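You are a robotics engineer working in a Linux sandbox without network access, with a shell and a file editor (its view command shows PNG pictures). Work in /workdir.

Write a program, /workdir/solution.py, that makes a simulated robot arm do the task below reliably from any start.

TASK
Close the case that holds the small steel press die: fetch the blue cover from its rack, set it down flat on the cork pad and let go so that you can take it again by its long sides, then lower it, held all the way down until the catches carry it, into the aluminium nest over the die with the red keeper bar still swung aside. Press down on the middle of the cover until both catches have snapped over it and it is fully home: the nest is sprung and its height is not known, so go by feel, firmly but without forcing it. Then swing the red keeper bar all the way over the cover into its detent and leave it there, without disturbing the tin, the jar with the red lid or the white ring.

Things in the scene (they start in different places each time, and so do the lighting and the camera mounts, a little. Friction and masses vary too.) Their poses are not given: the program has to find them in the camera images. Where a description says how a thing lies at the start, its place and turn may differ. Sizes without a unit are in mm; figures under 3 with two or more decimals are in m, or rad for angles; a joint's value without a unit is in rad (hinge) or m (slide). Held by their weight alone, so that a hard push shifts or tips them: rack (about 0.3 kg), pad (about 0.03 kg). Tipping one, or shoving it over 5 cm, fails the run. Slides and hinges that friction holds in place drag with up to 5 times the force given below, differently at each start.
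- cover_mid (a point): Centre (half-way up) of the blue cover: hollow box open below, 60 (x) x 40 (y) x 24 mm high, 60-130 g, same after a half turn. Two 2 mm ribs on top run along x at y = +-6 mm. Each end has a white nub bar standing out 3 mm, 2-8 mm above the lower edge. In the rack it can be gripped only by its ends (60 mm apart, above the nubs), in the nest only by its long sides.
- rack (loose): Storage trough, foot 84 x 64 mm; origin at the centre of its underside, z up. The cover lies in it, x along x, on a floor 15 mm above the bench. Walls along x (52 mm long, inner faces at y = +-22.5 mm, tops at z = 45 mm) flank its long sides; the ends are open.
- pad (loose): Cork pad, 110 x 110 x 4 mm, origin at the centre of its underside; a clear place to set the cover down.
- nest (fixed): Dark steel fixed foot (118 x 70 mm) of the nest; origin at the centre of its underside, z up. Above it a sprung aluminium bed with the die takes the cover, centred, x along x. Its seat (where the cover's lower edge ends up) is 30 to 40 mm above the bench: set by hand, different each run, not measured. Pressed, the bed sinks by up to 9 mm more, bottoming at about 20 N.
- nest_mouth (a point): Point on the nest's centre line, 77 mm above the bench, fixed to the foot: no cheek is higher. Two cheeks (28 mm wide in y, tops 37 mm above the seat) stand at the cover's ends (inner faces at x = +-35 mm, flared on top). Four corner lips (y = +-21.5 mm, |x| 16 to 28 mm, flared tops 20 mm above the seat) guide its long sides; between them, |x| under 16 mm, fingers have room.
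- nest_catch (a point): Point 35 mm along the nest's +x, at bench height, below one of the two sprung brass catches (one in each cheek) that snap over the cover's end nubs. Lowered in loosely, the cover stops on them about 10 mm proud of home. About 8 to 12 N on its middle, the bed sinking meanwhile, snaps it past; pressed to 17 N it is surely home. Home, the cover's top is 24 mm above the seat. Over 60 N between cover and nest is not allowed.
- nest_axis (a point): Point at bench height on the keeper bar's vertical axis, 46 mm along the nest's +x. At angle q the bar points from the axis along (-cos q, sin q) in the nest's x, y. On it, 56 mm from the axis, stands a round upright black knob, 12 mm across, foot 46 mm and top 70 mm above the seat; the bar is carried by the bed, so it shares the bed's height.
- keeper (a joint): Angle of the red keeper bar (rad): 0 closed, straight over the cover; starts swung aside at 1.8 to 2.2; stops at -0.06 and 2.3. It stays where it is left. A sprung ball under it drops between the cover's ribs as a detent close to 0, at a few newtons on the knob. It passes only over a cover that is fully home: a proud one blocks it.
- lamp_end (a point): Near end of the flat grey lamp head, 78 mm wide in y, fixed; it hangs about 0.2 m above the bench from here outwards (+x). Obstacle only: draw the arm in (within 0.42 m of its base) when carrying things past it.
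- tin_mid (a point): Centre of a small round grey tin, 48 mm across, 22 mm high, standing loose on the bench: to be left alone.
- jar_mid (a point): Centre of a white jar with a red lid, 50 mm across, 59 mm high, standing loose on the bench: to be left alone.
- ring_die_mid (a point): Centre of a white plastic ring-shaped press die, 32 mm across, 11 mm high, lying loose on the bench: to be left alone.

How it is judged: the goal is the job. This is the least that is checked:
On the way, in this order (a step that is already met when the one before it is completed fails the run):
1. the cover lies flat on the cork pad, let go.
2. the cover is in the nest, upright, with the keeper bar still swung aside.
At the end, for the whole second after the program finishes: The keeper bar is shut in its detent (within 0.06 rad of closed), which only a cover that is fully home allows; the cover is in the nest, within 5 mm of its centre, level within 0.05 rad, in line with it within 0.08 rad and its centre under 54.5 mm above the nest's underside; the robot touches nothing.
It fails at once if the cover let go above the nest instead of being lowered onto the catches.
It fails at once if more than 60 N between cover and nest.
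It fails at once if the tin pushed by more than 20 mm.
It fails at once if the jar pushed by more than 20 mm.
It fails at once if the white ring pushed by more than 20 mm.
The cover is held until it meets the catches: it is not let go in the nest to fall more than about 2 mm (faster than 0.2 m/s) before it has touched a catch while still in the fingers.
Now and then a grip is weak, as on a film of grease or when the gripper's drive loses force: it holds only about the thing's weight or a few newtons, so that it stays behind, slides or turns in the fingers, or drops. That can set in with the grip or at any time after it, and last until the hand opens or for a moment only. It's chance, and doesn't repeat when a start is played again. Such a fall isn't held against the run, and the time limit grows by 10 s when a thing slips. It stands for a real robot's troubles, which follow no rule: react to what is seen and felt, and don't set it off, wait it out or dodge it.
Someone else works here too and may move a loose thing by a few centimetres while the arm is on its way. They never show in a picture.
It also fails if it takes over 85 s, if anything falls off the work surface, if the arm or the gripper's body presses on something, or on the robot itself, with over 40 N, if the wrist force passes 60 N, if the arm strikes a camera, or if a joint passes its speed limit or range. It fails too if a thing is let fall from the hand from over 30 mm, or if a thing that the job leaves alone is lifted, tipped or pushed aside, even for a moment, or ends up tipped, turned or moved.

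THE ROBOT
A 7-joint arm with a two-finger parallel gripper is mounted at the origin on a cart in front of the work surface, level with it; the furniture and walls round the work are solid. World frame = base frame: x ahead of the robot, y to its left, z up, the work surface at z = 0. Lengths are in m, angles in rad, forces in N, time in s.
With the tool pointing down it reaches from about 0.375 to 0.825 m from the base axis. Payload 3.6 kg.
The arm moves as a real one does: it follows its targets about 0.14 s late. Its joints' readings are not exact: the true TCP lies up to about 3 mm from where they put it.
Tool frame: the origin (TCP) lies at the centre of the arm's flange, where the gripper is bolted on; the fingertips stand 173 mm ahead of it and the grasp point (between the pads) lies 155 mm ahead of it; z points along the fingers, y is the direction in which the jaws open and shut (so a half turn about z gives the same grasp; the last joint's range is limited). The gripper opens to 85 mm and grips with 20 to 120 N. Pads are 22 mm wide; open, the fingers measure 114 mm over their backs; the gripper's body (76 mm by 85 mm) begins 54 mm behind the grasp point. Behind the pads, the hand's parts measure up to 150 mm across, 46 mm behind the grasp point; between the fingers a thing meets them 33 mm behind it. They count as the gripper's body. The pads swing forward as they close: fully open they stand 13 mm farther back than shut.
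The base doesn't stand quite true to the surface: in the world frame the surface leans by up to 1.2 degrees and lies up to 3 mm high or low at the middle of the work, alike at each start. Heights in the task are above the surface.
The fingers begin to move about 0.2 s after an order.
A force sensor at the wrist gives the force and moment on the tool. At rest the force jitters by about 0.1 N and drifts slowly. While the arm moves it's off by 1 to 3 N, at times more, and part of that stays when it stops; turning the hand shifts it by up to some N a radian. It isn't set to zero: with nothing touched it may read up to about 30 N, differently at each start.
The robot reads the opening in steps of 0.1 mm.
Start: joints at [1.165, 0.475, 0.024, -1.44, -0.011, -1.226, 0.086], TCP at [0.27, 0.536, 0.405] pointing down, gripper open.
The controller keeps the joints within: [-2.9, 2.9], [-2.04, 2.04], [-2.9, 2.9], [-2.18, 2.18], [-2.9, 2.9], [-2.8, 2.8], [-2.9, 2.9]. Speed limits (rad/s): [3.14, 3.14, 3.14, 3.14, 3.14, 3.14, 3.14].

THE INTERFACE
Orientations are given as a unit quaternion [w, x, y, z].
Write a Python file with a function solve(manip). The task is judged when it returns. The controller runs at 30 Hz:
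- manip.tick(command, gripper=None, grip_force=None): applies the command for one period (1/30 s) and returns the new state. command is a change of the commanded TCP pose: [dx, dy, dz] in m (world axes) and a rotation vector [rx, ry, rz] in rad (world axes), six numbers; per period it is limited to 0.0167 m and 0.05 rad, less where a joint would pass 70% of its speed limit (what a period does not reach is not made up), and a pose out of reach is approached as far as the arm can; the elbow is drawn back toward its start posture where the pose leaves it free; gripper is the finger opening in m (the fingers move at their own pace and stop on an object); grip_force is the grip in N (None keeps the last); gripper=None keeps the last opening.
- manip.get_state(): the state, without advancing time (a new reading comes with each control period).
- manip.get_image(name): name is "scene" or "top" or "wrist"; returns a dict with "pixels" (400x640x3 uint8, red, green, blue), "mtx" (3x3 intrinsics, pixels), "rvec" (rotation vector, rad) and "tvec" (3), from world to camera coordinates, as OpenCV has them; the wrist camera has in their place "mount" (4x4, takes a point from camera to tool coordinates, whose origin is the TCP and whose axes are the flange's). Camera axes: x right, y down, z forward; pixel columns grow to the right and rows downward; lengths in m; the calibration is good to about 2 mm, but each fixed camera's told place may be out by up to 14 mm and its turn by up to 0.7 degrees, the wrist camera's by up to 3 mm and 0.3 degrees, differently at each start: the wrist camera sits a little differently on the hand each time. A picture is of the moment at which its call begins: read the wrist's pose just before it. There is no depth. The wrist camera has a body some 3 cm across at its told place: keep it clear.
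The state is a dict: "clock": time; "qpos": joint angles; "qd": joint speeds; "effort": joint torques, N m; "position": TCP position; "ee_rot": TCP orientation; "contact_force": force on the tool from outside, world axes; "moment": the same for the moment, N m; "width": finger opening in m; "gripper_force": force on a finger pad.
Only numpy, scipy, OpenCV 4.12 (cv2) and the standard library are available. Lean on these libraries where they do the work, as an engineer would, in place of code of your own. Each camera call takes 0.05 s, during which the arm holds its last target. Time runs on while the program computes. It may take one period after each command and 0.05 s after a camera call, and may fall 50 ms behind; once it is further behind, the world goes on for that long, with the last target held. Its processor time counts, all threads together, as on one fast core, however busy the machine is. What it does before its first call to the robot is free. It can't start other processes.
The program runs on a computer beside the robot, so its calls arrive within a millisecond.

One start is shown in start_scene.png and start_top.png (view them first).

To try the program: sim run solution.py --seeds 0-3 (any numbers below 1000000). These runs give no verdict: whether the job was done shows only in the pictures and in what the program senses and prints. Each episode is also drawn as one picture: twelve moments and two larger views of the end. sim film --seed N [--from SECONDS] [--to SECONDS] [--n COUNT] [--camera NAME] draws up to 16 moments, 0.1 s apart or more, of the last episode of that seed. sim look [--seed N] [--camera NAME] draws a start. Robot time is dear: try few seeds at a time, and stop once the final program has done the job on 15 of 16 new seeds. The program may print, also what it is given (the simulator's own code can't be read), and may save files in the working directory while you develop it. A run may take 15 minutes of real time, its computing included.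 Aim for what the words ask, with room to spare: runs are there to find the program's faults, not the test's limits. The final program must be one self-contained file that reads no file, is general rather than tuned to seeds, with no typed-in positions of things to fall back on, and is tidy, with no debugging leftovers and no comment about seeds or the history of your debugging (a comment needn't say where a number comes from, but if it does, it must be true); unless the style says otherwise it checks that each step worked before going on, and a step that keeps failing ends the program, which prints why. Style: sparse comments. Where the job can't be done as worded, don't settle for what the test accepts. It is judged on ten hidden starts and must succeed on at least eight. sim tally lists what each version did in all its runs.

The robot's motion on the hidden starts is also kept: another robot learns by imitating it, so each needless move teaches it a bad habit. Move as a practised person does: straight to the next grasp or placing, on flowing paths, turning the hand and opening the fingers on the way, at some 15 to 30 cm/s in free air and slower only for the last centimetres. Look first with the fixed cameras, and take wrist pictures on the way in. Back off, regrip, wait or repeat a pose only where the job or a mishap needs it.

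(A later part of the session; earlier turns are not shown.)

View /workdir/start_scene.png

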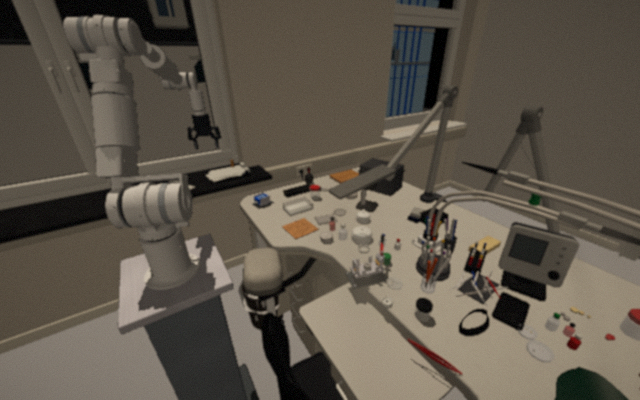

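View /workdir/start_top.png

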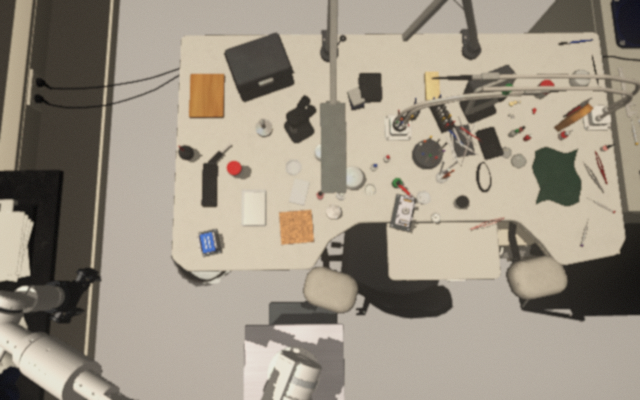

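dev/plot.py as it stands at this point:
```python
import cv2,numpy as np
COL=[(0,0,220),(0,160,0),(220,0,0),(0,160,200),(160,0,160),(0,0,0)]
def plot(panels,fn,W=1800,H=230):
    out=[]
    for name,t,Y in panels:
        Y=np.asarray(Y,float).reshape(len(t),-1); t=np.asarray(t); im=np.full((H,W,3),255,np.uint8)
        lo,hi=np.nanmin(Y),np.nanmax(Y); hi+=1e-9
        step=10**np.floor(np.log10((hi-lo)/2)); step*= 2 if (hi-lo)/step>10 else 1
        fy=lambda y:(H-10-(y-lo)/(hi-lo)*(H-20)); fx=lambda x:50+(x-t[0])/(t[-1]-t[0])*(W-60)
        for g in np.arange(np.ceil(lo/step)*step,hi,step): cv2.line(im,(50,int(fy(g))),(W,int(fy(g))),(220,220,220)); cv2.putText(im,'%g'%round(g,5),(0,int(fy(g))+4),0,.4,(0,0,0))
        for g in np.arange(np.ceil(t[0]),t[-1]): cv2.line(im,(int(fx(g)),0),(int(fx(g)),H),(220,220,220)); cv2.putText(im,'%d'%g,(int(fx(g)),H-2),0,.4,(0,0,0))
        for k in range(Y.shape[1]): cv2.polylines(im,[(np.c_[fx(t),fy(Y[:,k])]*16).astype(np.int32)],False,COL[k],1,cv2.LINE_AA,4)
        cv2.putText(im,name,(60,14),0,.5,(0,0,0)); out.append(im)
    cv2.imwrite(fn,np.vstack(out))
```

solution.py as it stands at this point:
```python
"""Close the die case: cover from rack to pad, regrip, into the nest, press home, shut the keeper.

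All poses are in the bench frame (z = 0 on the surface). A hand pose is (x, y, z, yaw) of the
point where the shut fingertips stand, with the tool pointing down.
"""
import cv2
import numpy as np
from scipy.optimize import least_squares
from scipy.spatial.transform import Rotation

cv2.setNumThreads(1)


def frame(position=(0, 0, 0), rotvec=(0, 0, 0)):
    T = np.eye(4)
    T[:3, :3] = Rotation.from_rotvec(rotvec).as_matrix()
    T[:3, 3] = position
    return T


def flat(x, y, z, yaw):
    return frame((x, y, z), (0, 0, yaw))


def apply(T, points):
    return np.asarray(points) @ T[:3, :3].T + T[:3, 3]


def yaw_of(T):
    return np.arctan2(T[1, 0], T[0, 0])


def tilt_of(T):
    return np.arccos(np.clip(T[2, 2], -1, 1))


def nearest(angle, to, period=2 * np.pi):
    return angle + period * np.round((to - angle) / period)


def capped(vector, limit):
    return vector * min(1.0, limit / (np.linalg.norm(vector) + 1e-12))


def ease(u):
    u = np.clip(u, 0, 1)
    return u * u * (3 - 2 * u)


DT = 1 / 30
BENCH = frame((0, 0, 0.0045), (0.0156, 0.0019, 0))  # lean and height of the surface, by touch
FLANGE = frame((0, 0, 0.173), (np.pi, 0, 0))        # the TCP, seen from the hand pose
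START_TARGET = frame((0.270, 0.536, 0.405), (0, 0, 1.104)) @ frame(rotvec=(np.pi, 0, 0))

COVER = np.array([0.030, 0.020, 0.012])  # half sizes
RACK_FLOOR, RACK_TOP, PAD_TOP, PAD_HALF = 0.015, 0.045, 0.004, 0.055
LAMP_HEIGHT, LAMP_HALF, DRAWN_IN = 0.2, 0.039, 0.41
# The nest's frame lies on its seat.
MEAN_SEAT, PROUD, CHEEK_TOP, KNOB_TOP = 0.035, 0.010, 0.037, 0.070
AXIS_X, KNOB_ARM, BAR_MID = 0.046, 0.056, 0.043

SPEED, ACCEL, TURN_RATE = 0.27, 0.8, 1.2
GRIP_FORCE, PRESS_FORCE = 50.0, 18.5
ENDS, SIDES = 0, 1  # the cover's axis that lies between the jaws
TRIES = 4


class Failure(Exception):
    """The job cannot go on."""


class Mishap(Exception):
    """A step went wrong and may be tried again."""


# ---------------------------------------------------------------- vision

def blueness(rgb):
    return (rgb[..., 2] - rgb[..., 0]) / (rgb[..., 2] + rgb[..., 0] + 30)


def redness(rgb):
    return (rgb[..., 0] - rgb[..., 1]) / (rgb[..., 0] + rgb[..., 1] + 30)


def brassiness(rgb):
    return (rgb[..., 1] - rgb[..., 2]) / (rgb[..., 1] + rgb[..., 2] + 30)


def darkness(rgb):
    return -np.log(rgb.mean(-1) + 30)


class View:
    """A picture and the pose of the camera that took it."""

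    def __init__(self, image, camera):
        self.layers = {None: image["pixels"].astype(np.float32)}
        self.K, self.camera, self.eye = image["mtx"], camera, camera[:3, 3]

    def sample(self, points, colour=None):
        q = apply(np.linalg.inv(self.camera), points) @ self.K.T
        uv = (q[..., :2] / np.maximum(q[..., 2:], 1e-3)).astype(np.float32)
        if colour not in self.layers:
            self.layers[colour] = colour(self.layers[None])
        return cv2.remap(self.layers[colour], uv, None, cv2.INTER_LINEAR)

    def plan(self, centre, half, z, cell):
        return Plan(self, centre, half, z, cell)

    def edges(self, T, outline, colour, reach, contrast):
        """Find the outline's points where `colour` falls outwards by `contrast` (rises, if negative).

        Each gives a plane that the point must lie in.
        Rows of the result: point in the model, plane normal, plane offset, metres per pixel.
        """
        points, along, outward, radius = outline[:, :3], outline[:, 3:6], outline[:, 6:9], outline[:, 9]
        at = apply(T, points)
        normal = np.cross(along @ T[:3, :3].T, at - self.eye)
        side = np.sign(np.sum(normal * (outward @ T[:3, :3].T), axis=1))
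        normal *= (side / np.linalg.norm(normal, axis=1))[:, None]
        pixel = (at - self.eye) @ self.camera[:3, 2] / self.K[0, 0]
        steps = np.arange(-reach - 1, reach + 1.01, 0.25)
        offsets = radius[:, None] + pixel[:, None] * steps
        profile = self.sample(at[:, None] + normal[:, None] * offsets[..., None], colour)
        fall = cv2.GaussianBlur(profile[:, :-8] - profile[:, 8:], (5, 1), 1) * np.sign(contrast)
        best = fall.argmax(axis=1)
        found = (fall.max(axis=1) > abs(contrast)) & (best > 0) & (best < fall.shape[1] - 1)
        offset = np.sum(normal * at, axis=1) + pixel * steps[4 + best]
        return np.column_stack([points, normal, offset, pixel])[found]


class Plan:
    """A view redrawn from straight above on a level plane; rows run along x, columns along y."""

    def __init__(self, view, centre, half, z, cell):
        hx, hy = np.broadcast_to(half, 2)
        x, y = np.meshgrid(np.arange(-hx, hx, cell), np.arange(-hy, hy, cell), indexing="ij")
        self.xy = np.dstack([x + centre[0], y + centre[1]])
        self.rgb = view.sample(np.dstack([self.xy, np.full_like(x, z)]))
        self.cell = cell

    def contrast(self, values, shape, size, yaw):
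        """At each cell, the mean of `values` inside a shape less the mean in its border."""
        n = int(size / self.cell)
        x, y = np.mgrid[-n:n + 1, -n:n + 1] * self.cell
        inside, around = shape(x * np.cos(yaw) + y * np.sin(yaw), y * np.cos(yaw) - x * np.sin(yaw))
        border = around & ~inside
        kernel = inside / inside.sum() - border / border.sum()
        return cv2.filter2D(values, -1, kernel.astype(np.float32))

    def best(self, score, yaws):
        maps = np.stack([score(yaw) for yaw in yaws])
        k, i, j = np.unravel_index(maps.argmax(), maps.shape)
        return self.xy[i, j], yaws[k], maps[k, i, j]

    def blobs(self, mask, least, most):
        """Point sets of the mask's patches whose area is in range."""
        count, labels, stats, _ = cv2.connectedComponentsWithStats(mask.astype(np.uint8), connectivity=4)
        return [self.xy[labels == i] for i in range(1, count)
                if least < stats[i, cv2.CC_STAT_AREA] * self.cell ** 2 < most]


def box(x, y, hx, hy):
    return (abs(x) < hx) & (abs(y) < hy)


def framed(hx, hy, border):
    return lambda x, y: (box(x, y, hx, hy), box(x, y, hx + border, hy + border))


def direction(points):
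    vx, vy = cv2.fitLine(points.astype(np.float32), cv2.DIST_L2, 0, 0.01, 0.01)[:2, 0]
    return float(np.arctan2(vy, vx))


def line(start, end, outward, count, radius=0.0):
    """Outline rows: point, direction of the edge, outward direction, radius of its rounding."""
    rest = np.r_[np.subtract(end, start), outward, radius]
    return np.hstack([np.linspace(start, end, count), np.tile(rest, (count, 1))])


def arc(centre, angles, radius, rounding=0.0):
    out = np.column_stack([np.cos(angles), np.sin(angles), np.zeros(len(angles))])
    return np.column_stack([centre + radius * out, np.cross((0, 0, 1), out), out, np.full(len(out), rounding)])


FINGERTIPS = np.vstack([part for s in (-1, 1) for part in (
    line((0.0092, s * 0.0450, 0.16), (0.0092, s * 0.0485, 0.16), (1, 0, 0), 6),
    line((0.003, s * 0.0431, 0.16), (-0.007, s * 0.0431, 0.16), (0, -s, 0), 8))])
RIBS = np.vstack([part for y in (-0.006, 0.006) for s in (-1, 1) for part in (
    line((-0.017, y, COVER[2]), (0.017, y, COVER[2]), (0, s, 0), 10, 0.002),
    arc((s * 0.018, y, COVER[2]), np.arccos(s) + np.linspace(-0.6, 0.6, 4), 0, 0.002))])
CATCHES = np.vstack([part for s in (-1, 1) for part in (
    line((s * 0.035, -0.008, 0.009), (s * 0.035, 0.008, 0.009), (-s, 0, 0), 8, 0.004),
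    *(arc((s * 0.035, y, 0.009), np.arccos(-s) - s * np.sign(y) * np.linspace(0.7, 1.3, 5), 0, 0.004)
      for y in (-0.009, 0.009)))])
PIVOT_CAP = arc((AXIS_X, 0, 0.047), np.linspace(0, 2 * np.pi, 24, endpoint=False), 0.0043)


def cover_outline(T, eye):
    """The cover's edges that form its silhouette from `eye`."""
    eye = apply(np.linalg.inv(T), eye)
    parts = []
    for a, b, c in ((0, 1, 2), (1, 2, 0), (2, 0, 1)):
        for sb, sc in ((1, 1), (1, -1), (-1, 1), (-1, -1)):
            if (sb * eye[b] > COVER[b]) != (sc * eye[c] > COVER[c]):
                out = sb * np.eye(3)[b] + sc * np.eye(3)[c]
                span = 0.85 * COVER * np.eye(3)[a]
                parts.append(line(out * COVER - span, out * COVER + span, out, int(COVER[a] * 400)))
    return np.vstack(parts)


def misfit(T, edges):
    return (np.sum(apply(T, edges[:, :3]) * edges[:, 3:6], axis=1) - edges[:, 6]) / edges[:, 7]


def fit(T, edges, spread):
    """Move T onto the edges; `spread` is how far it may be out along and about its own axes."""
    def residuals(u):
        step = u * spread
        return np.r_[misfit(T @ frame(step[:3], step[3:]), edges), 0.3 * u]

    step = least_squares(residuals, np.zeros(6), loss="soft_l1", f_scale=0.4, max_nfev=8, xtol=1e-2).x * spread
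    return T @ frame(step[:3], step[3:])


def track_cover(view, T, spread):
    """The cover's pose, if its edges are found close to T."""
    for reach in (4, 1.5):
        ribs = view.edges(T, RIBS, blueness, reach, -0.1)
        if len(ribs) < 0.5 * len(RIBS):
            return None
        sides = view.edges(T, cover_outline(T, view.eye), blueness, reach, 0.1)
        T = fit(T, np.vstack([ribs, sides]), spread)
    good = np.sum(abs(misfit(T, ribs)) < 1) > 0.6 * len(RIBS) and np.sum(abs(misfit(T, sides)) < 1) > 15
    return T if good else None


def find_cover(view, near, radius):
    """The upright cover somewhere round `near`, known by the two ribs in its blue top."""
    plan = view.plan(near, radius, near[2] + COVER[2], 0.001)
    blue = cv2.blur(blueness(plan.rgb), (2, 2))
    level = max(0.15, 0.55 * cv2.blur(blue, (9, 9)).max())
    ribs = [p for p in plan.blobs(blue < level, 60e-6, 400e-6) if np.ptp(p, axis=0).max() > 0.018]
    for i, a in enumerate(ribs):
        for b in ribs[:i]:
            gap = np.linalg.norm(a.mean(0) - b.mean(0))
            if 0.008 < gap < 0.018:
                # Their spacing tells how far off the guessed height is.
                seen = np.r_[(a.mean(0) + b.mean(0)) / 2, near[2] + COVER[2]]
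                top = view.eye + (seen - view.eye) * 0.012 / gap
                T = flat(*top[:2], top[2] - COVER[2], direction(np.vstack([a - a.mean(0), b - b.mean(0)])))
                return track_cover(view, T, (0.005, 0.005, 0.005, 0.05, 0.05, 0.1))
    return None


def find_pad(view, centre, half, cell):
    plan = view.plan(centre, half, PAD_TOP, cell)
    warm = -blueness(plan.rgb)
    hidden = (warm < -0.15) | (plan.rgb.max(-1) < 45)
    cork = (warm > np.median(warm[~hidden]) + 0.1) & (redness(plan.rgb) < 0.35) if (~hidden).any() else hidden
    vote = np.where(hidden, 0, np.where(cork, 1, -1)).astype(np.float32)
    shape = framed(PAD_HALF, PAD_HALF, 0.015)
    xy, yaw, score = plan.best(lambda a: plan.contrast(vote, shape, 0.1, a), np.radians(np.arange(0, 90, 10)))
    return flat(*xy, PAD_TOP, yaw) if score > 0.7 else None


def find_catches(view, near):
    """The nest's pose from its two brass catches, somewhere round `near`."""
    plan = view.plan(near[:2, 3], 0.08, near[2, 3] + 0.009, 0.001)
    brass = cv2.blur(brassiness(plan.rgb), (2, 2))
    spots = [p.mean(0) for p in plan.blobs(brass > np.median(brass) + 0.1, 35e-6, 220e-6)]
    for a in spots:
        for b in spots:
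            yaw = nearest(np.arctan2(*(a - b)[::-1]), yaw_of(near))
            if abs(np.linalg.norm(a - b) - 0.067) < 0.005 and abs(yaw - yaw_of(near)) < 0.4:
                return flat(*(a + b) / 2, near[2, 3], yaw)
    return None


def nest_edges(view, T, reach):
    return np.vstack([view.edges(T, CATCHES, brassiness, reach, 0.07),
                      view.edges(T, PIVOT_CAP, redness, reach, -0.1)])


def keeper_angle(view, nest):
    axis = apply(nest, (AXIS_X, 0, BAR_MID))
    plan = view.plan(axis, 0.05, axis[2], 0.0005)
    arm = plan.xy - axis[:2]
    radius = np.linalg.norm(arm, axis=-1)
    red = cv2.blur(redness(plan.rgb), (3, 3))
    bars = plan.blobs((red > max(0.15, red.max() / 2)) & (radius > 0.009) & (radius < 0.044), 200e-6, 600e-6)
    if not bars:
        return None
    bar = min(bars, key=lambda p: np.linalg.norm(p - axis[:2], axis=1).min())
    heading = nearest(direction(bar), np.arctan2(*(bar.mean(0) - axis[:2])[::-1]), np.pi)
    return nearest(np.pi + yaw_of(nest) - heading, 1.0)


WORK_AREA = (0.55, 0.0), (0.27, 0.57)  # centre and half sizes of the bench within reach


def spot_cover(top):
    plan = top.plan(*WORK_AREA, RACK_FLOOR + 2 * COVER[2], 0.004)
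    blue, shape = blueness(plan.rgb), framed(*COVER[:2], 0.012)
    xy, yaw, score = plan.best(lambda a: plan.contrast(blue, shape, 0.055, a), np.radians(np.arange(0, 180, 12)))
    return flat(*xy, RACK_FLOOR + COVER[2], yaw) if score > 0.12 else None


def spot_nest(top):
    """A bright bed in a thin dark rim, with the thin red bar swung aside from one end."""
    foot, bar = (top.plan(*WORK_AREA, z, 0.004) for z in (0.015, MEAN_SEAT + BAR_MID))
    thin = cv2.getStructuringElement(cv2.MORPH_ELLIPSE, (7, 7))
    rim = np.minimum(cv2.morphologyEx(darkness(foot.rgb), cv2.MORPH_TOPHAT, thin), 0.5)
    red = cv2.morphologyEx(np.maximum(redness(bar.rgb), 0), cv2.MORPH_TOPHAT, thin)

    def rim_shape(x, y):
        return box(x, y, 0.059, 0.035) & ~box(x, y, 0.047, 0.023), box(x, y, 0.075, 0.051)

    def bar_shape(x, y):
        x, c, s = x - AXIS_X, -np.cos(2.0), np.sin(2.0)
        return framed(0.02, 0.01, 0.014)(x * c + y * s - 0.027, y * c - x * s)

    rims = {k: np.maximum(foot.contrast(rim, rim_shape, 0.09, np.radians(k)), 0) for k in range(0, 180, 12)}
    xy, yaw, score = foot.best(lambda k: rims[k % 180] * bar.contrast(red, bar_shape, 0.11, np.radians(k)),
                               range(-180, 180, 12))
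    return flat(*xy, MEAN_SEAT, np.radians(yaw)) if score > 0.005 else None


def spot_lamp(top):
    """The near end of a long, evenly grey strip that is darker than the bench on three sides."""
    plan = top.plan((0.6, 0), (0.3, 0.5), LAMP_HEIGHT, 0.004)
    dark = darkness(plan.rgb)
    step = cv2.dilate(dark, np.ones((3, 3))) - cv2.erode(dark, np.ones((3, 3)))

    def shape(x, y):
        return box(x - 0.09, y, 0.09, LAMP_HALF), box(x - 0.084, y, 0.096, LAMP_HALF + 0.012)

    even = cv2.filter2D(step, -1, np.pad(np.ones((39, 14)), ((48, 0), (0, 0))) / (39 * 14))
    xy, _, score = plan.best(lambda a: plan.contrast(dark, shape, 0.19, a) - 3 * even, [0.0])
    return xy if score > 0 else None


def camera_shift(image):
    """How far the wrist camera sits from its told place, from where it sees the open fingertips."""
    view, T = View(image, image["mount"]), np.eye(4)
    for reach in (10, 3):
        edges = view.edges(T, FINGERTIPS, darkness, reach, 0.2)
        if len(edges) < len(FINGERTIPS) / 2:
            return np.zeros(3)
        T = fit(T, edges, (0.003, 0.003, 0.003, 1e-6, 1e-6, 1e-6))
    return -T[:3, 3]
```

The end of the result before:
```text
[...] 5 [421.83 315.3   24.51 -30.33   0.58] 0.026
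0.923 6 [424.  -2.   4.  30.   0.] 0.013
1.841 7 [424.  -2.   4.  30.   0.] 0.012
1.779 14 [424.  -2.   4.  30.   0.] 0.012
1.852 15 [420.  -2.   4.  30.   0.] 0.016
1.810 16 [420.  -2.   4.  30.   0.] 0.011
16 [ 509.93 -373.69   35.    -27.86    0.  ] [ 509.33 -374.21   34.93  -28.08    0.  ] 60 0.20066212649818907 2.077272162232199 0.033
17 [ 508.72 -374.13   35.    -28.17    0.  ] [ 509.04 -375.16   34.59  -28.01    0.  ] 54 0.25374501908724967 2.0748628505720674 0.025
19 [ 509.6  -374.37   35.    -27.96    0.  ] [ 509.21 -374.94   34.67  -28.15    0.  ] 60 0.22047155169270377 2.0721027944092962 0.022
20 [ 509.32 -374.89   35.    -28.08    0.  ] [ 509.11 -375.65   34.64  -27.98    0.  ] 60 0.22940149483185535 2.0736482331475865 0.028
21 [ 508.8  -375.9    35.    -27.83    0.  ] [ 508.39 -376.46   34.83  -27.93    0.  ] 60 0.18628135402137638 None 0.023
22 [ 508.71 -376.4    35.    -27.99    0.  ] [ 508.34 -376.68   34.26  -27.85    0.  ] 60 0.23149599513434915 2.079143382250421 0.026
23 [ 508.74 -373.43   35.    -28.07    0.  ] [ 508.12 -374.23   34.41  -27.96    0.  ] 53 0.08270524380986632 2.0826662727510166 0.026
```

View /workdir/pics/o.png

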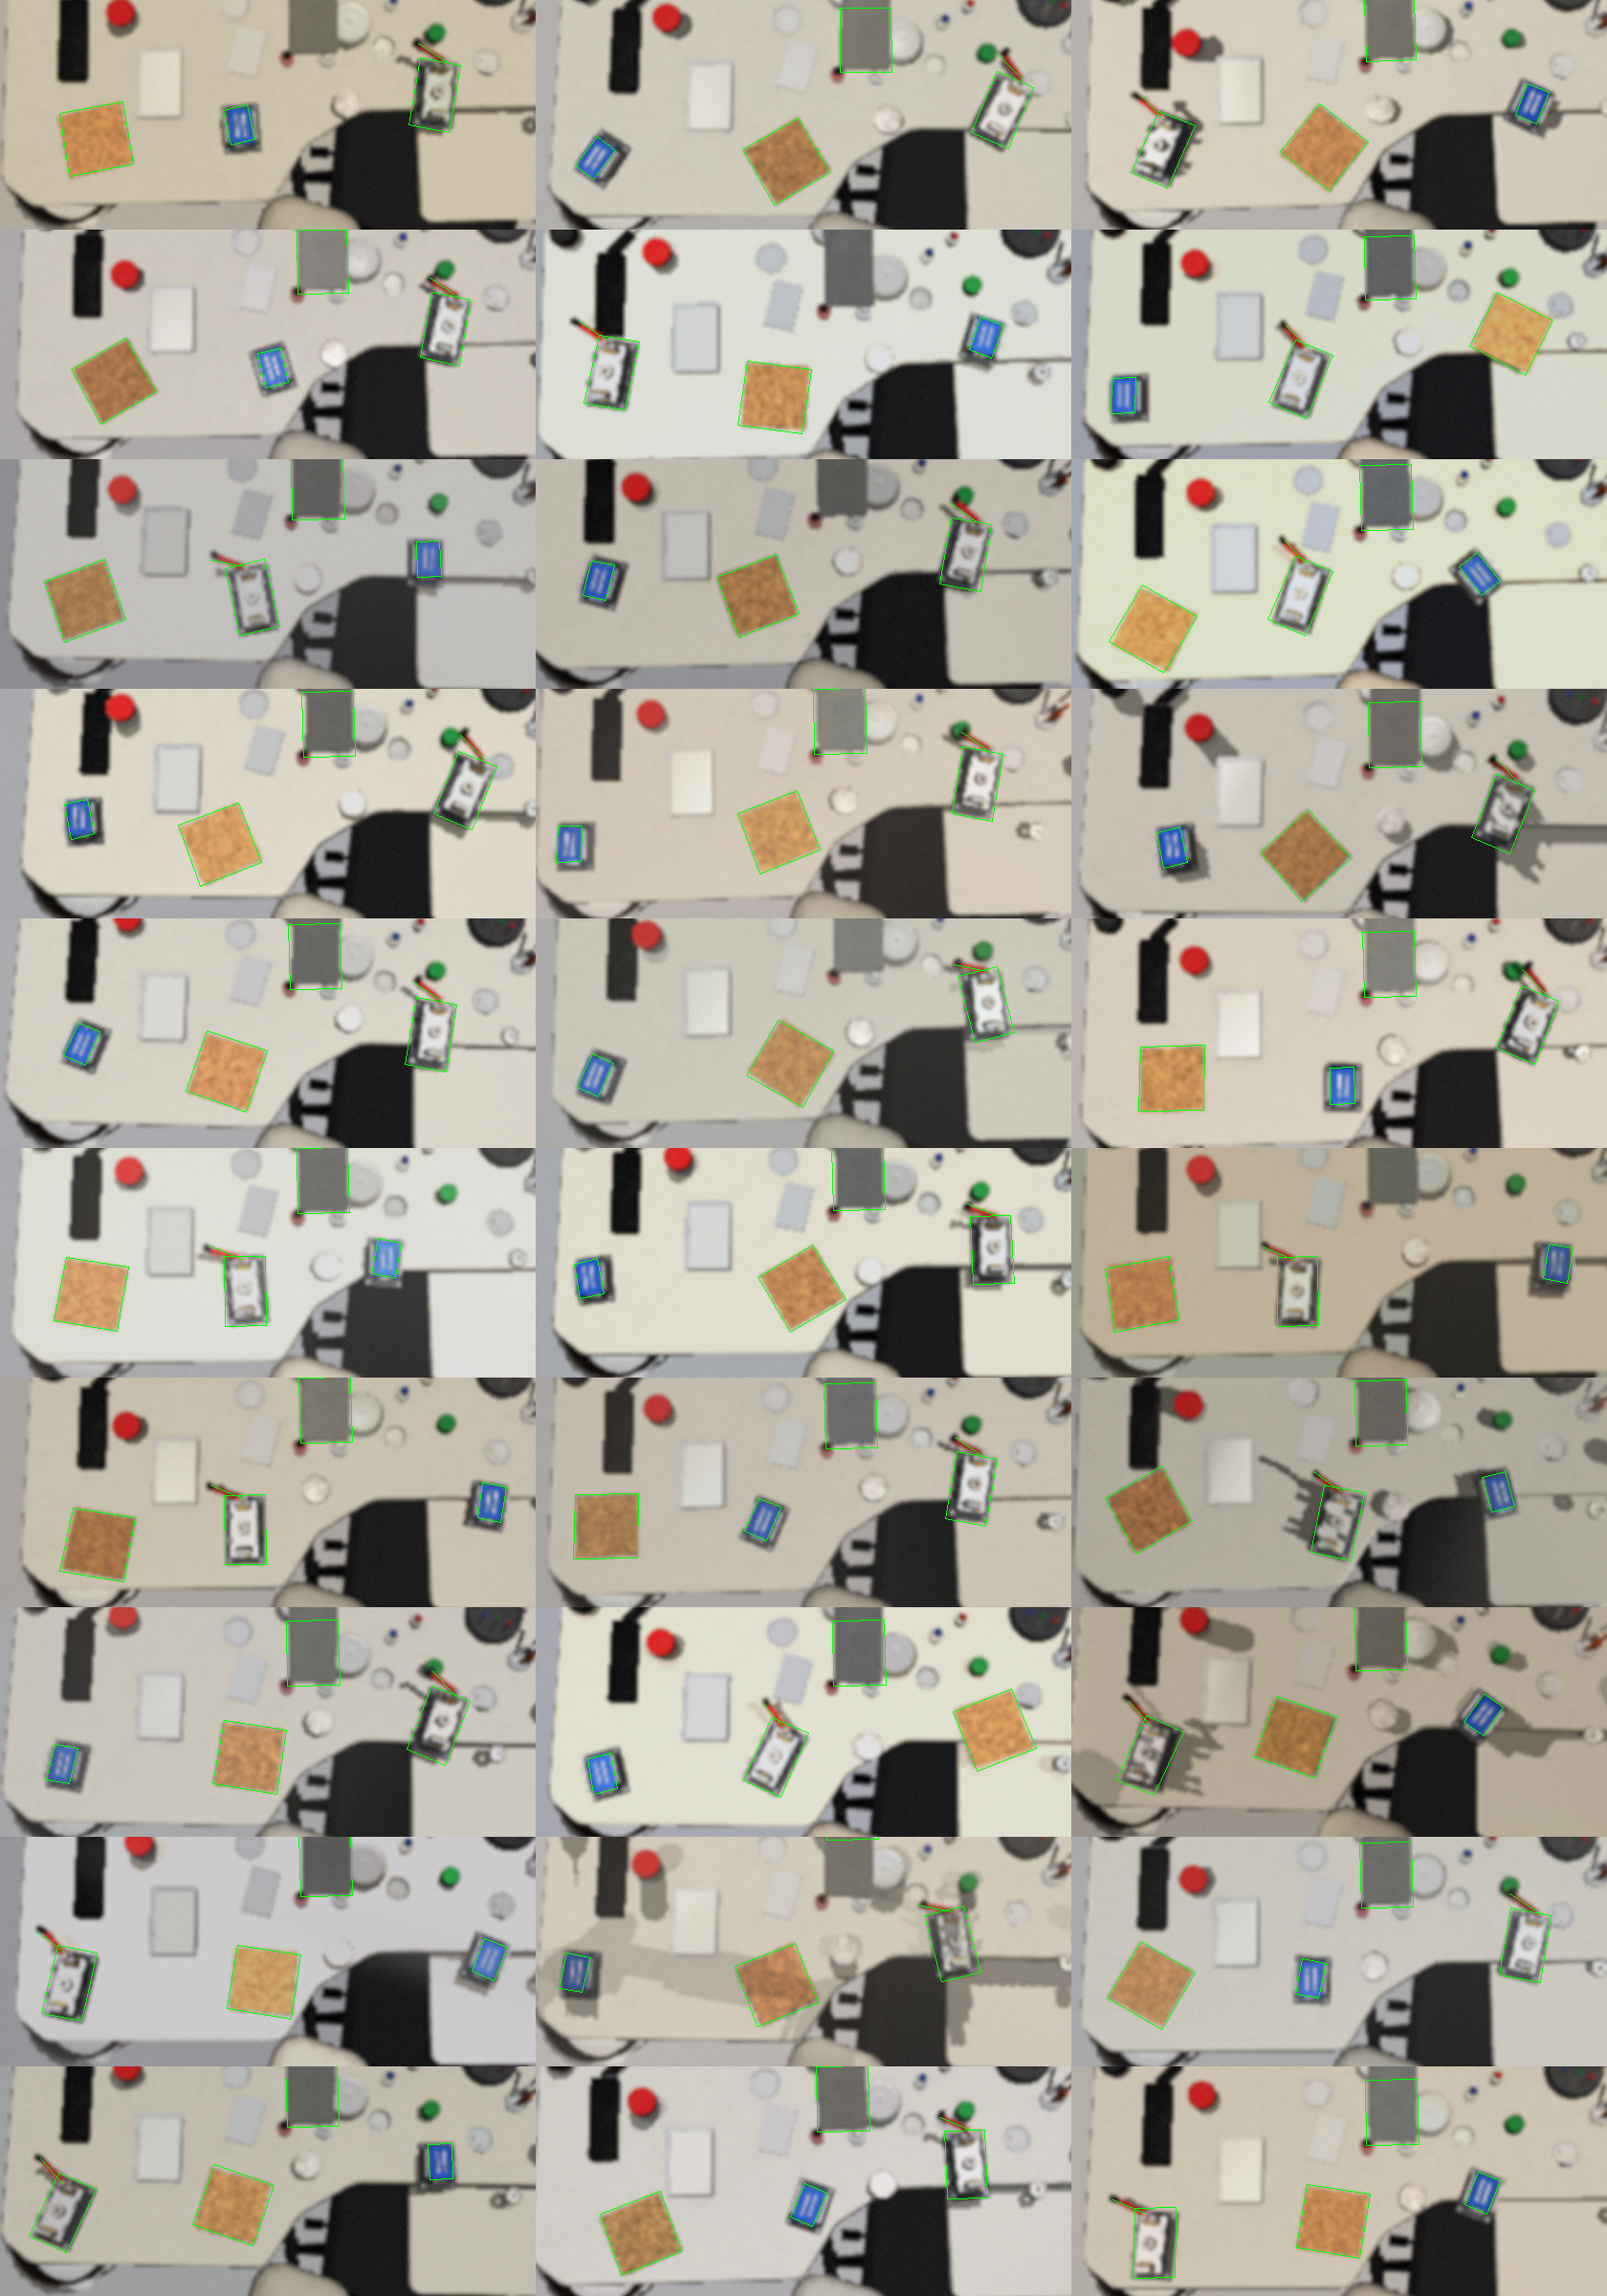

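```bash
cd /workdir; python3 - <<'E'
s=open('solution.py').read()
a=s.index('def spot_lamp(top)');b=s.index('def camera_shift')
s=s[:a]+'''def spot_lamp(top):
    """The near end of a long strip that is plain inside and edged on three sides."""
    plan = top.plan((0.6, 0), (0.3, 0.5), LAMP_HEIGHT, 0.004)
    edge = np.minimum(cv2.morphologyEx(darkness(plan.rgb), cv2.MORPH_GRADIENT, np.ones((3, 3))), 0.25)

    def shape(x, y):
        strip = box(x - 0.088, y, 0.092, LAMP_HALF + 0.003)
        return strip & ~box(x - 0.1, y, 0.097, LAMP_HALF - 0.004), strip

    xy, _, score = plan.best(lambda a: plan.contrast(edge, shape, 0.19, a), [0.0])
    return xy if score > 0.08 else None


'''+s[b:]
s=s.replace("out, int(COVER[a] * 400)))","out, int(COVER[a] * 400), -0.0002))")
s+='''

# ---------------------------------------------------------------- motion

def tip_setback(opening):
    """How far the fingertips stand behind their shut place."""
    return 0.0569 - np.sqrt(0.05715 ** 2 - (opening / 2 - 0.0049) ** 2)


def rounded(corners, radii):
    """Closely spaced points along a polyline whose corners are cut by parabolas."""
    points = [corners[0]]
    for i, (before, after) in enumerate(radii, 1):
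        a, b, c = corners[i - 1:i + 2]
        enter = b + capped((points[-1] - b), before)
        leave = b + capped((c - b) * (1 if i == len(radii) else 0.5), after)
        u = np.linspace(0, 1, 25)[:, None]
        points.extend((1 - u) ** 2 * enter + 2 * u * (1 - u) * b + u ** 2 * leave)
    points = np.array([*points, corners[-1]])
    length = np.r_[0, np.cumsum(np.linalg.norm(np.diff(points, axis=0), axis=1))]
    return resample(np.linspace(0, length[-1], 120), length, points)


def resample(at, along, rows):
    return np.stack([np.interp(at, along, column) for column in rows.T], axis=-1)


def schedule(path, end_speed):
    """Times for the path's poses, within the limits on speed, acceleration and turning."""
    steps = np.diff(path, axis=0)
    ds = np.maximum(np.linalg.norm(steps[:, :3], axis=1), 0.05 * abs(steps[:, 3])) + 1e-9
    bend = np.linalg.norm(np.gradient(steps[:, :3] / ds[:, None], axis=0), axis=1) / ds
    limit = np.minimum(TURN_RATE * ds / (abs(steps[:, 3]) + 1e-9), np.sqrt(1.3 * ACCEL / (bend + 1e-9)))
    speed = np.r_[0, np.minimum(limit[1:], SPEED), end_speed]
    for i in range(len(ds)):
        speed[i + 1] = min(speed[i + 1], np.sqrt(speed[i] ** 2 + 2 * ACCEL * ds[i]))
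    for i in reversed(range(len(ds))):
        speed[i] = min(speed[i], np.sqrt(speed[i + 1] ** 2 + 2 * ACCEL * ds[i]))
    return np.r_[0, np.cumsum(2 * ds / (speed[1:] + speed[:-1]))]


class Arm:
    """The robot, commanded by hand poses in the bench frame."""

    def __init__(self, manip):
        self.manip = manip
        self.sent = START_TARGET
        self.goal = self.pose_of(np.linalg.inv(BENCH) @ self.sent, 0.0)
        self.velocity = np.zeros(4)
        self.opening, self.grip_force = 0.085, GRIP_FORCE
        self.shift = np.zeros(3)
        self.zero = None
        self.read(manip.get_state())
        self.zero = self.raw_force
        self.looked = -np.inf

    @staticmethod
    def pose_of(flange, yaw):
        hand = flange @ np.linalg.inv(FLANGE)
        return np.r_[hand[:3, 3], nearest(yaw_of(hand), yaw)]

    def read(self, state):
        turn = Rotation.from_quat(state["ee_rot"], scalar_first=True).as_rotvec()
        self.flange = np.linalg.inv(BENCH) @ frame(state["position"], turn)
        self.hand = self.flange @ np.linalg.inv(FLANGE)
        self.pose = self.pose_of(self.flange, self.goal[3])
        self.raw_force = BENCH[:3, :3].T @ state["contact_force"]
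        self.clock, self.width, self.squeeze = state["clock"], state["width"], state["gripper_force"]

    @property
    def force(self):
        return self.raw_force - self.zero

    def rezero(self, rate=0.2):
        self.zero = self.zero + rate * self.force

    def step(self, goal=None):
        if goal is not None:
            self.goal = np.array(goal, float)
        target = BENCH @ flat(*self.goal) @ FLANGE
        move = capped(target[:3, 3] - self.sent[:3, 3], 0.015)
        turn = capped(Rotation.from_matrix(target[:3, :3] @ self.sent[:3, :3].T).as_rotvec(), 0.047)
        self.sent = frame(self.sent[:3, 3] + move, turn) @ frame(rotvec=Rotation.from_matrix(self.sent[:3, :3]).as_rotvec())
        self.read(self.manip.tick(np.r_[move, turn], self.opening, self.grip_force))

    def glide(self, velocity):
        """One period at a velocity, reached within the acceleration limit."""
        change = velocity - self.velocity
        self.velocity = self.velocity + np.r_[capped(change[:3], 1.5 * ACCEL * DT), capped(change[3:], 5 * DT)]
        self.step(self.goal + self.velocity * DT)

    def pull(self, goal):
        """The level velocity that brings the hand over a goal."""
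        error = goal - self.goal
        return np.r_[capped(6 * error[:2], 0.15), 0, capped(6 * error[3:], TURN_RATE)]

    def halt(self):
        """Give up the part of the command that the arm has not yet followed."""
        self.velocity = np.zeros(4)
        self.step(self.pose)

    def brake(self):
        while self.velocity.any():
            self.glide(np.zeros(4))

    def wait(self, done, limit):
        self.velocity = np.zeros(4)
        end = self.clock + limit
        while not done() and self.clock < end:
            self.step()
        return done()

    def follow(self, path, end_speed=0.0, goal=None, watch=None):
        """Run along a path; its end is drawn along with `goal()`, and `watch()` runs each period."""
        times = schedule(path, end_speed)
        shift, rate = np.zeros(4), np.zeros(4)
        t, last = 0.0, self.clock - DT
        while t < times[-1]:
            dt = min(self.clock - last, 0.1)
            t, last = t + dt, self.clock
            if goal:
                rate += (49 * (goal() - path[-1] - shift) - 14 * rate) * DT
                shift += rate * DT
            before = self.goal
            self.step(resample(t, times, path) + shift)
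            self.velocity = (self.goal - before) / dt
            self.rezero()
            if np.linalg.norm(self.force) > 12:
                self.halt()
                raise Mishap("the hand met something on its way")
            if watch:
                watch()

    def wrist_view(self):
        self.read(self.manip.get_state())
        image = self.manip.get_image("wrist")
        view = View(image, self.flange @ frame(self.shift) @ image["mount"])
        view.hand = self.hand
        self.read(self.manip.get_state())
        self.looked = self.clock
        return view

    def top_view(self):
        image = self.manip.get_image("top")
        return View(image, np.linalg.inv(frame(image["tvec"], image["rvec"]) @ BENCH))


# ---------------------------------------------------------------- the job

def need(value, why):
    if value is None:
        raise Failure(why)
    return value


class Job:
    def __init__(self, manip):
        self.arm = arm = Arm(manip)
        top = arm.top_view()
        self.cover = need(spot_cover(top), "the cover is not in sight")
        self.pad = need(find_pad(top, *WORK_AREA, 0.004), "the pad is not in sight")
        self.nest = need(spot_nest(top), "the nest is not in sight")
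        self.lamp = need(spot_lamp(top), "the lamp is not in sight")
        arm.shift = camera_shift(manip.get_image("wrist"))
        arm.read(manip.get_state())
        self.rack = self.cover
        self.cover_seen = -np.inf
        self.held = None       # the cover's pose in the hand
        self.grip = ENDS
        self.nest_sights = []
        self.keeper = None

    # ---- routes

    def lamp_gap(self, poses):
        """Level distance from the hand and its camera to the lamp head, for each pose."""
        poses = np.atleast_2d(poses)
        camera = poses[:, :2] + 0.075 * np.column_stack([np.cos(poses[:, 3] + 0.28), np.sin(poses[:, 3] + 0.28)])

        def gap(xy):
            return np.hypot(np.maximum(self.lamp[0] - xy[:, 0], 0), np.maximum(abs(xy[:, 1] - self.lamp[1]) - LAMP_HALF, 0))

        return np.minimum(gap(camera) - 0.02, gap(poses[:, :2]) - 0.045)

    def awkwardness(self, poses):
        """What speaks against these poses, on the scale of radians turned."""
        poses = np.atleast_2d(poses)
        twist = abs(poses[:, 3] - np.arctan2(poses[:, 1], poses[:, 0])).max()
        return 150 * max(0.04 - self.lamp_gap(poses).min(), 0) + 100 * max(twist - 2.6, 0)

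    def route(self, end, leave, enter, hang=0.0):
        """Up to the height `leave`, across and past the lamp, and straight down from `enter` to `end`.

        `hang` is how far the load reaches below the fingertips.
        """
        start = self.arm.goal
        track = [start[:2], end[:2]]
        if (start[1] - self.lamp[1]) * (end[1] - self.lamp[1]) < 0:
            across = self.lamp[1] + np.sign(end[1] - start[1]) * np.array([-1, 1]) * (LAMP_HALF + 0.01)
            track[1:1] = [(np.sqrt(DRAWN_IN ** 2 - y ** 2), y) for y in across
                          if min(start[1], end[1]) + 0.03 < y < max(start[1], end[1]) - 0.03]
        track = np.array(track)
        ground = rounded(track, [(0.08, 0.08)] * (len(track) - 2))
        height = max(leave, enter) + 0.015
        if np.linalg.norm(end[:2] - start[:2]) > 0.12:
            height = max(height, RACK_TOP + 0.02 + hang)
            if np.linalg.norm(ground - apply(self.nest, (0.02, 0.02, 0))[:2], axis=1).min() < 0.14:
                height = max(height, self.nest[2, 3] + KNOB_TOP + 0.018 + hang)
        corners = [np.r_[xy, height] for xy in track]
        radii = [(height - leave, 0.07)] + [(0.08, 0.08)] * (len(track) - 2) + [(0.09, height - enter)]
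        if start[2] >= height:
            corners, radii = corners[1:], radii[1:]
        points = rounded(np.array([start[:3], *corners, end[:3]]), radii)
        free = np.flatnonzero(points[:, 2] >= min(leave, enter))
        turned = ease((np.arange(len(points)) - free[0]) / max(0.9 * (free[-1] - free[0]), 1))
        return np.column_stack([points, start[3] + (end[3] - start[3]) * turned])

    def handier(self, yaw, route_for):
        """Of the hand's turns that give the same grasp, the best to reach from here."""
        now = self.arm.goal[3]
        options = nearest(yaw, now, np.pi) + np.pi * np.array([-1, 0, 1])
        return min(options, key=lambda a: abs(a - now) + self.awkwardness(route_for(a)))

    def due(self, target, near=0.25, far=np.inf):
        """Whether it is time for another wrist picture: every `near` s by the target, `far` s away from it."""
        close = np.linalg.norm(self.arm.pose[:2] - target[:2, 3]) < 0.2
        return self.arm.clock - self.arm.looked > (near if close else far)

    # ---- looking

    def look_at_cover(self, view):
        found = find_cover(view, self.cover[:3, 3], 0.09)
        if found is not None:
            self.cover, self.cover_seen = found, self.arm.clock
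        return found is not None

    def look_at_load(self, view):
        """Update the cover's place in the hand."""
        expected = view.hand @ self.held
        found = track_cover(view, expected, (0.003, 0.003, 0.003, 0.02, 0.1, 0.02))
        if found is None:
            found = find_cover(view, expected[:3, 3], 0.06)
        if found is not None:
            if np.cos(yaw_of(found) - yaw_of(expected)) < 0:
                found = found @ flat(0, 0, 0, np.pi)
            self.cover, self.held = found, np.linalg.inv(view.hand) @ found
        return found is not None

    def look_at_pad(self, view):
        found = find_pad(view, self.pad[:2, 3], 0.14, 0.004)
        if found is not None:
            self.pad = found

    def look_at_nest(self, view):
        nest = self.nest if self.nest_sights else find_catches(view, self.nest)
        if nest is None:
            return
        for reach in (2,) if self.nest_sights else (5, 2):
            edges = nest_edges(view, nest, reach)
            if len(edges) < (20 if self.nest_sights else 36):
                return
            nest = fit(nest, np.vstack(self.nest_sights[-4:] + [edges]), (0.003, 0.003, 0.003, 1e-6, 1e-6, 0.05))
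        self.nest_sights.append(edges)
        self.nest = nest
        if self.keeper is None:
            self.keeper = keeper_angle(view, nest)

    def check_grip(self):
        if self.arm.width < 2 * COVER[self.grip] - 0.004:
            raise Mishap("the cover slipped out of the fingers")

    # ---- steps

    def descend(self, goal, speed, slack, watch=None):
        """Down to `goal()`, holding back while the hand is more than `slack` off to the side."""
        arm, end = self.arm, self.arm.clock + 5
        while (drop := arm.goal[2] - goal()[2]) > 0.0003:
            error = goal() - arm.goal
            off = np.linalg.norm(error[:2]) + 0.03 * abs(error[3])
            down = min(speed, np.sqrt(ACCEL * drop), drop / DT) * np.clip(2 - off / slack, 0, 1)
            arm.glide(arm.pull(goal()) - (0, 0, down, 0))
            arm.rezero(0.1)
            if arm.force[2] > 6 or arm.clock > end:
                arm.halt()
                raise Mishap("the hand could not get down")
            if watch:
                watch()

    def pick(self, grip):
        arm, self.grip = self.arm, grip
        size = 2 * COVER[grip]
        depth = -0.0005 if grip == ENDS else -0.003  # of the fingertips, from the cover's centre
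        offset = np.pi / 2 if grip == ENDS else 0.0

        def grasp(yaw, rise=0.0):
            x, y, z = self.cover[:3, 3]
            return np.array([x, y, z + depth - tip_setback(size) + rise, nearest(yaw_of(self.cover) + offset, yaw, np.pi)])

        def route_for(yaw):
            gate = grasp(yaw, 0.022)
            return self.route(gate, min(arm.goal[2], gate[2]), gate[2])

        def watch():
            if self.due(self.cover):
                self.look_at_cover(arm.wrist_view())

        arm.opening = 0.085
        yaw = self.handier(yaw_of(self.cover) + offset, route_for)
        arm.follow(route_for(yaw), 0.06, lambda: grasp(yaw, 0.022), watch)
        if arm.clock - self.cover_seen > 0.6:
            arm.brake()
            if not self.look_at_cover(arm.wrist_view()):
                raise Mishap("the cover is not where it was")
        arm.opening = size + 0.025
        self.descend(lambda: grasp(yaw), 0.06, 0.004)
        arm.opening = size - 0.012
        if not arm.wait(lambda: arm.squeeze > 0.7 * GRIP_FORCE or arm.width < size - 0.004, 0.9) and arm.width > size + 0.003:
            raise Mishap("the fingers did not shut on the cover")
        self.cover = self.cover @ flat(0, 0, 0, nearest(0, yaw - offset - yaw_of(self.cover), np.pi))
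        self.held = flat(0, 0, self.cover[2, 3] - arm.pose[2], -offset)
        self.check_grip()

    def holding(self, xyz, yaw):
        """The hand pose that puts the held cover's centre at `xyz`, turned to `yaw`."""
        turn = yaw - yaw_of(self.held)
        return np.r_[xyz - apply(flat(0, 0, 0, turn), self.held[:3, 3]), turn]

    def hang(self):
        return COVER[2] - self.held[2, 3] + abs(self.held[2, :2]) @ COVER[:2]

    def pad_turn(self, route_for):
        """The hand's turn for setting down, with the regrip and the way to the nest in mind."""
        now, last = self.arm.goal[3], nearest(yaw_of(self.nest), np.arctan2(*self.nest[1::-1, 3]), np.pi)

        def cost(yaw):
            regrips = [np.linspace(np.r_[self.pad[:3, 3], yaw], np.r_[self.pad[:3, 3], yaw + s * np.pi / 2], 7) for s in (-1, 1)]
            onward = min(abs(r[-1, 3] - last) + self.awkwardness(r) for r in regrips)
            return 0.8 * abs(yaw - now) + self.awkwardness(route_for(yaw)) + onward

        return min(last + np.pi / 2 * np.array([-1.4, -1, 1, 1.4]), key=cost)

    def set_on_pad(self):
        arm = self.arm

        def place(yaw, rise):
            pose = self.holding(self.pad[:3, 3], yaw + yaw_of(self.held))
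            pose[2] = PAD_TOP + self.hang() + rise
            return pose

        def route_for(yaw):
            leave = max(arm.goal[2] + 0.01, RACK_TOP + 0.006 + self.hang())
            return self.route(place(yaw, 0.02), leave, place(yaw, 0.025)[2], self.hang())

        def watch():
            self.check_grip()
            if self.due(self.pad, 0.35, 0.7):
                view = arm.wrist_view()
                self.look_at_load(view)
                if np.linalg.norm(arm.pose[:2] - self.pad[:2, 3]) < 0.2:
                    self.look_at_pad(view)

        yaw = self.pad_turn(route_for)
        arm.looked = arm.clock - 0.3
        arm.follow(route_for(yaw), 0.08, lambda: place(yaw, 0.02), watch)
        self.descend(lambda: place(yaw, 0.0025), 0.08, 0.01, self.check_grip)
        floor = place(yaw, -0.004)[2]
        while arm.force[2] < 2 and arm.pose[2] > floor:
            arm.glide(np.array([0, 0, -0.008, 0]))
            self.check_grip()
        arm.opening = 0.085
        arm.halt()
        self.cover = flat(*apply(arm.hand, self.held[:3, 3])[:2], PAD_TOP + COVER[2], yaw_of(arm.hand @ self.held))
        self.held = None
        arm.wait(lambda: arm.width > 2 * COVER[self.grip] + 0.01, 1.0)

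    def insert(self):
        arm = self.arm

        def seat(yaw, rise):
            return self.holding(apply(self.nest, (0, 0, COVER[2] + rise)), nearest(yaw_of(self.nest), yaw, np.pi))

        gate = CHEEK_TOP + 0.006

        def route_for(yaw):
            return self.route(seat(yaw, gate), arm.goal[2] + 0.015, seat(yaw, gate + 0.006)[2], self.hang())

        def watch():
            self.check_grip()
            if self.due(self.nest, 0.22, 0.7):
                view = arm.wrist_view()
                self.look_at_load(view)
                if np.linalg.norm(arm.pose[:2] - self.nest[:2, 3]) < 0.2:
                    self.look_at_nest(view)

        yaw = self.handier(yaw_of(self.nest), route_for)
        arm.looked = arm.clock - 0.3
        arm.follow(route_for(yaw), 0.05, lambda: seat(yaw, gate), watch)
        if not self.nest_sights:
            raise Failure("the nest's catches were not seen")
        self.descend(lambda: seat(yaw, 0.024), 0.04, 0.0015, self.check_grip)
        nudge = np.zeros(4)
        while arm.force[2] < 3 and arm.pose[2] > seat(yaw, PROUD - 0.006)[2]:
            side = arm.force[:2] - capped(arm.force[:2], 2.0)
            nudge[:2] += 0.0004 * side * DT
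            arm.glide(arm.pull(seat(yaw, 0) + nudge) - (0, 0, 0.016, 0))
            self.check_grip()
        rest = arm.pose[2] - seat(yaw, 0)[2]
        self.seated = arm.pose.copy()
        print("rest", rest, arm.force, nudge)
        arm.velocity = np.zeros(4)
        arm.step(np.r_[arm.goal[:2], arm.pose[2], arm.goal[3]])
        if rest > PROUD + 0.003:
            raise Failure("the cover stuck above the catches")
        arm.opening = 0.052
        self.held = None
        arm.wait(lambda: arm.width > 0.043, 1.0)

    def press(self):
        arm = self.arm
        x, y, z = self.nest[:3, 3]
        ribs = z + PROUD + 2 * COVER[2] + 0.002
        over = np.array([x, y, ribs + 0.007, arm.goal[3]])
        arm.follow(np.linspace(arm.goal, over, 40))
        arm.opening = 0.004
        arm.wait(lambda: arm.width < 0.016, 1.0)
        for _ in range(3):
            arm.step()
            arm.rezero(0.4)
        touch, end = None, arm.clock + 4
        while arm.force[2] < PRESS_FORCE and arm.clock < end and arm.pose[2] > ribs - 0.026:
            arm.glide(np.array([0, 0, -np.clip(0.003 * (PRESS_FORCE - arm.force[2]), 0.005, 0.03), 0]))
            if touch is None and arm.force[2] > 2:
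                touch = arm.pose[2]
        print("press", ribs, touch, arm.pose[2], arm.force)
        arm.velocity = np.zeros(4)

    def swing_keeper(self):
        arm = self.arm
        base = arm.goal[3]
        start = need(self.keeper, "the keeper bar was not seen")

        def knob(q, rise=0.0):
            at = apply(self.nest, (AXIS_X - KNOB_ARM * np.cos(q), KNOB_ARM * np.sin(q), 0.055 + rise))
            return np.r_[at, base - 0.72 * q]

        def watch():
            if arm.pose[2] > self.nest[2, 3] + 0.04:
                arm.opening = 0.032

        clear = knob(start, 0.021)
        arm.follow(self.route(clear, self.nest[2, 3] + 0.055, clear[2]), 0.05, watch=watch)
        arm.opening = 0.0145
        self.descend(lambda: knob(start), 0.07, 0.003)
        q, rate = start, 0.0
        while q > 0:
            rate = min(rate + 4 * DT, 1.5, 0.35 + 1.5 * q)
            q = max(q - rate * DT, 0)
            arm.step(knob(q))
            if np.linalg.norm(arm.force) > 30:
                arm.halt()
                raise Failure("the keeper bar is blocked")
        arm.wait(lambda: False, 0.1)
        arm.opening = 0.03
        arm.wait(lambda: arm.width > 0.02, 0.6)
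        arm.follow(np.linspace(arm.goal, arm.goal + (0, 0, 0.05, 0), 40))
        view = arm.wrist_view()
        print("keeper", start, keeper_angle(view, self.nest))

    def run(self):
        self.pick(ENDS)
        self.set_on_pad()
        self.pick(SIDES)
        self.insert()
        self.press()
        self.swing_keeper()


def solve(manip):
    try:
        Job(manip).run()
    except (Failure, Mishap) as why:
        print("Stopped:", why)
'''
open('solution.py','w').write(s)
E
OMP_NUM_THREADS=1 python3 dev/t1.py | head -30 | awk '{print $4, $(NF-2),$(NF-1)}' | tr '\n' ';'
cat > dev/mk.py <<'E'
# builds dev/run.py = solution + recorder
s=open('/workdir/solution.py').read()
s+='''

import pickle as _pk, time as _t, traceback as _tb
_solve=solve
_ev=[]
class _Rec:
    def __init__(s,m): s.m=m; s.log=[]; s.ims=[]; s.job=None
    def get_state(s): return s.m.get_state()
    def tick(s,c,g=None,f=None):
        r=s.m.tick(c,g,f); a=s.job.arm
        s.log.append((r,a.goal.copy(),g,a.zero.copy())); return r
    def get_image(s,n):
        st=s.m.get_state(); im=s.m.get_image(n); s.ims.append((n,st,im)); return im
def _wrap(name):
    f=getattr(Job,name)
    def g(self,*a,**k):
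        t0=self.arm.clock; c=_t.process_time(); r=None
        try:
            r=f(self,*a,**k); return r
        except Exception as e:
            r=repr(e); raise
        finally:
            _ev.append((name,t0,self.arm.clock,r,_t.process_time()-c,{k:getattr(self,k,None) for k in ('cover','held','pad','nest','keeper','lamp')},self.arm.pose.copy(),self.arm.shift))
    setattr(Job,name,g)
for _n in dir(Job):
    if _n.startswith('look_') or _n in ('pick','set_on_pad','insert','press','swing_keeper','recover','lower','search'): _wrap(_n)
_init=Job.__init__
def _i(self,m):
    m.job=self; _init(self,m)
Job.__init__=_i
def solve(m):
    r=_Rec(m); tag='%d'%(int(_t.time()*1000)%10**8); print('rec',tag)
    try: _solve(r)
    except Exception: print(_tb.format_exc())
    _pk.dump(dict(log=r.log,ims=r.ims,ev=_ev),open('/workdir/data/r%s.pkl'%tag,'wb'))
'''
open('/workdir/dev/run.py','w').write(s)
E
cat > dev/show.py <<'E'
import sys;sys.path.insert(0,'.');sys.path.insert(0,'dev')
from solution import *
from plot import plot
import pickle
np.set_printoptions(precision=1,suppress=True,linewidth=220)
def d(T): return None if T is None else np.r_[T[:3,3]*1e3,np.degrees(yaw_of(T)),np.degrees(tilt_of(T))]
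def load(tag): return pickle.load(open('data/r%s.pkl'%tag,'rb'))
def fl(s): return np.linalg.inv(BENCH)@frame(s['position'],Rotation.from_quat(s['ee_rot'],scalar_first=True).as_rotvec())
def view(D,k):
    n,s,im=D['ims'][k]; v=View(im,fl(s)@frame(D['ev'][0][7])@im['mount']); v.hand=fl(s)@np.linalg.inv(FLANGE); return v
if __name__=='__main__':
    D=load(sys.argv[1]); t0,t1=(float(a) for a in sys.argv[2:4]) if len(sys.argv)>3 else (0,999)
    print('shift',D['ev'][0][7]*1e3,'lamp',D['ev'][0][5]['lamp']*1e3)
    for n,a,b,r,c,S,p,_ in D['ev']:
        if not t0<=b<=t1: continue
        key={'look_at_cover':'cover','look_at_load':'held','look_at_pad':'pad','look_at_nest':'nest'}.get(n,'cover')
        print('%5.2f %5.2f %-14s'%(a,b,n),r,'%dms'%(c*1e3),key,d(S[key]),'hand',p*[1e3,1e3,1e3,57.3],S['keeper'] if key=='nest' else '')
    L=[l for l in D['log'] if t0<=l[0]['clock']<=t1]; t=np.array([l[0]['clock'] for l in L])
    G=np.array([l[1] for l in L]); P=np.array([Arm.pose_of(fl(l[0]),l[1][3]) for l in L])
    Gd=resample(t-.115,t,G); F=np.array([BENCH[:3,:3].T@l[0]['contact_force']-l[3] for l in L])
    V=np.gradient(P,t,axis=0)
    plot([('xy',t,P[:,:2]),('z',t,np.c_[P[:,2],G[:,2]]*1e3),('yaw',t,P[:,3]),('speed',t,np.linalg.norm(V[:,:3],axis=1)),('err',t,np.clip((P-Gd)*[1e3,1e3,1e3,57.3],-5,5)),('F',t,F),('w,sq',t,[(l[0]['width']*1e3,l[0]['gripper_force']) for l in L])],'pics/p.png',H=200)
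    I=[]
    for n,s,im in D['ims']:
        if n=='wrist' and t0<=s['clock']<=t1:
            x=cv2.resize(im['pixels'][:,70:570],None,fx=.6,fy=.6,interpolation=cv2.INTER_AREA); cv2.putText(x,'%.2f'%s['clock'],(3,14),0,.5,(255,255,0)); I.append(x)
    while len(I)%6: I.append(I[0]*0)
    if I: cv2.imwrite('pics/w.png',np.vstack([np.hstack(I[i:i+6]) for i in range(0,len(I),6)])[...,::-1])
E
python3 dev/mk.py; sim run dev/run.py --seeds 0
```

```text
0.202 0.54 -0.11];0.210 0.56 -0.13];0.211 0.56 -0.13];0.210 0.55 -0.14];0.195 0.54 -0.13];0.198 0.54 -0.13];0.188 0.53 -0.12];0.201 -0.1 ];0.196 0.52 -0.12];0.174 0.52 -0.14];0.194 -0.1 ];0.189 0.5 -0.13];0.175 0.52 -0.12];0.208 0.54 -0.13];0.196 0.5 -0.12];0.196 0.52 -0.13];0.180 0.53 -0.13];0.203 0.53 -0.13];0.201 0.52 -0.13];0.195 0.52 -0.12];0.192 0.52 -0.11];0.175 0.5 -0.12];0.188 0.5 -0.13];0.178 0.53 -0.11];0.191 0.53 -0.14];0.172 0.52 -0.12];0.197 0.52 -0.12];0.181 0.53 -0.11];0.198 -0.1 ];0.187 0.5 -0.12];seed 0: ran (4.0 s, 0.15 s of it while the program computed)
  peaks (forces smoothed over 0.04 s; joint_speed as a share of its limit): {'wrist_N': 13.39, 'joint_speed': 0.15}
  printed:
    rec 19181960
    Stopped: the hand met something on its way
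seed 0 drawn, picture: /workdir/pics/film_9_0.png
1 run
```

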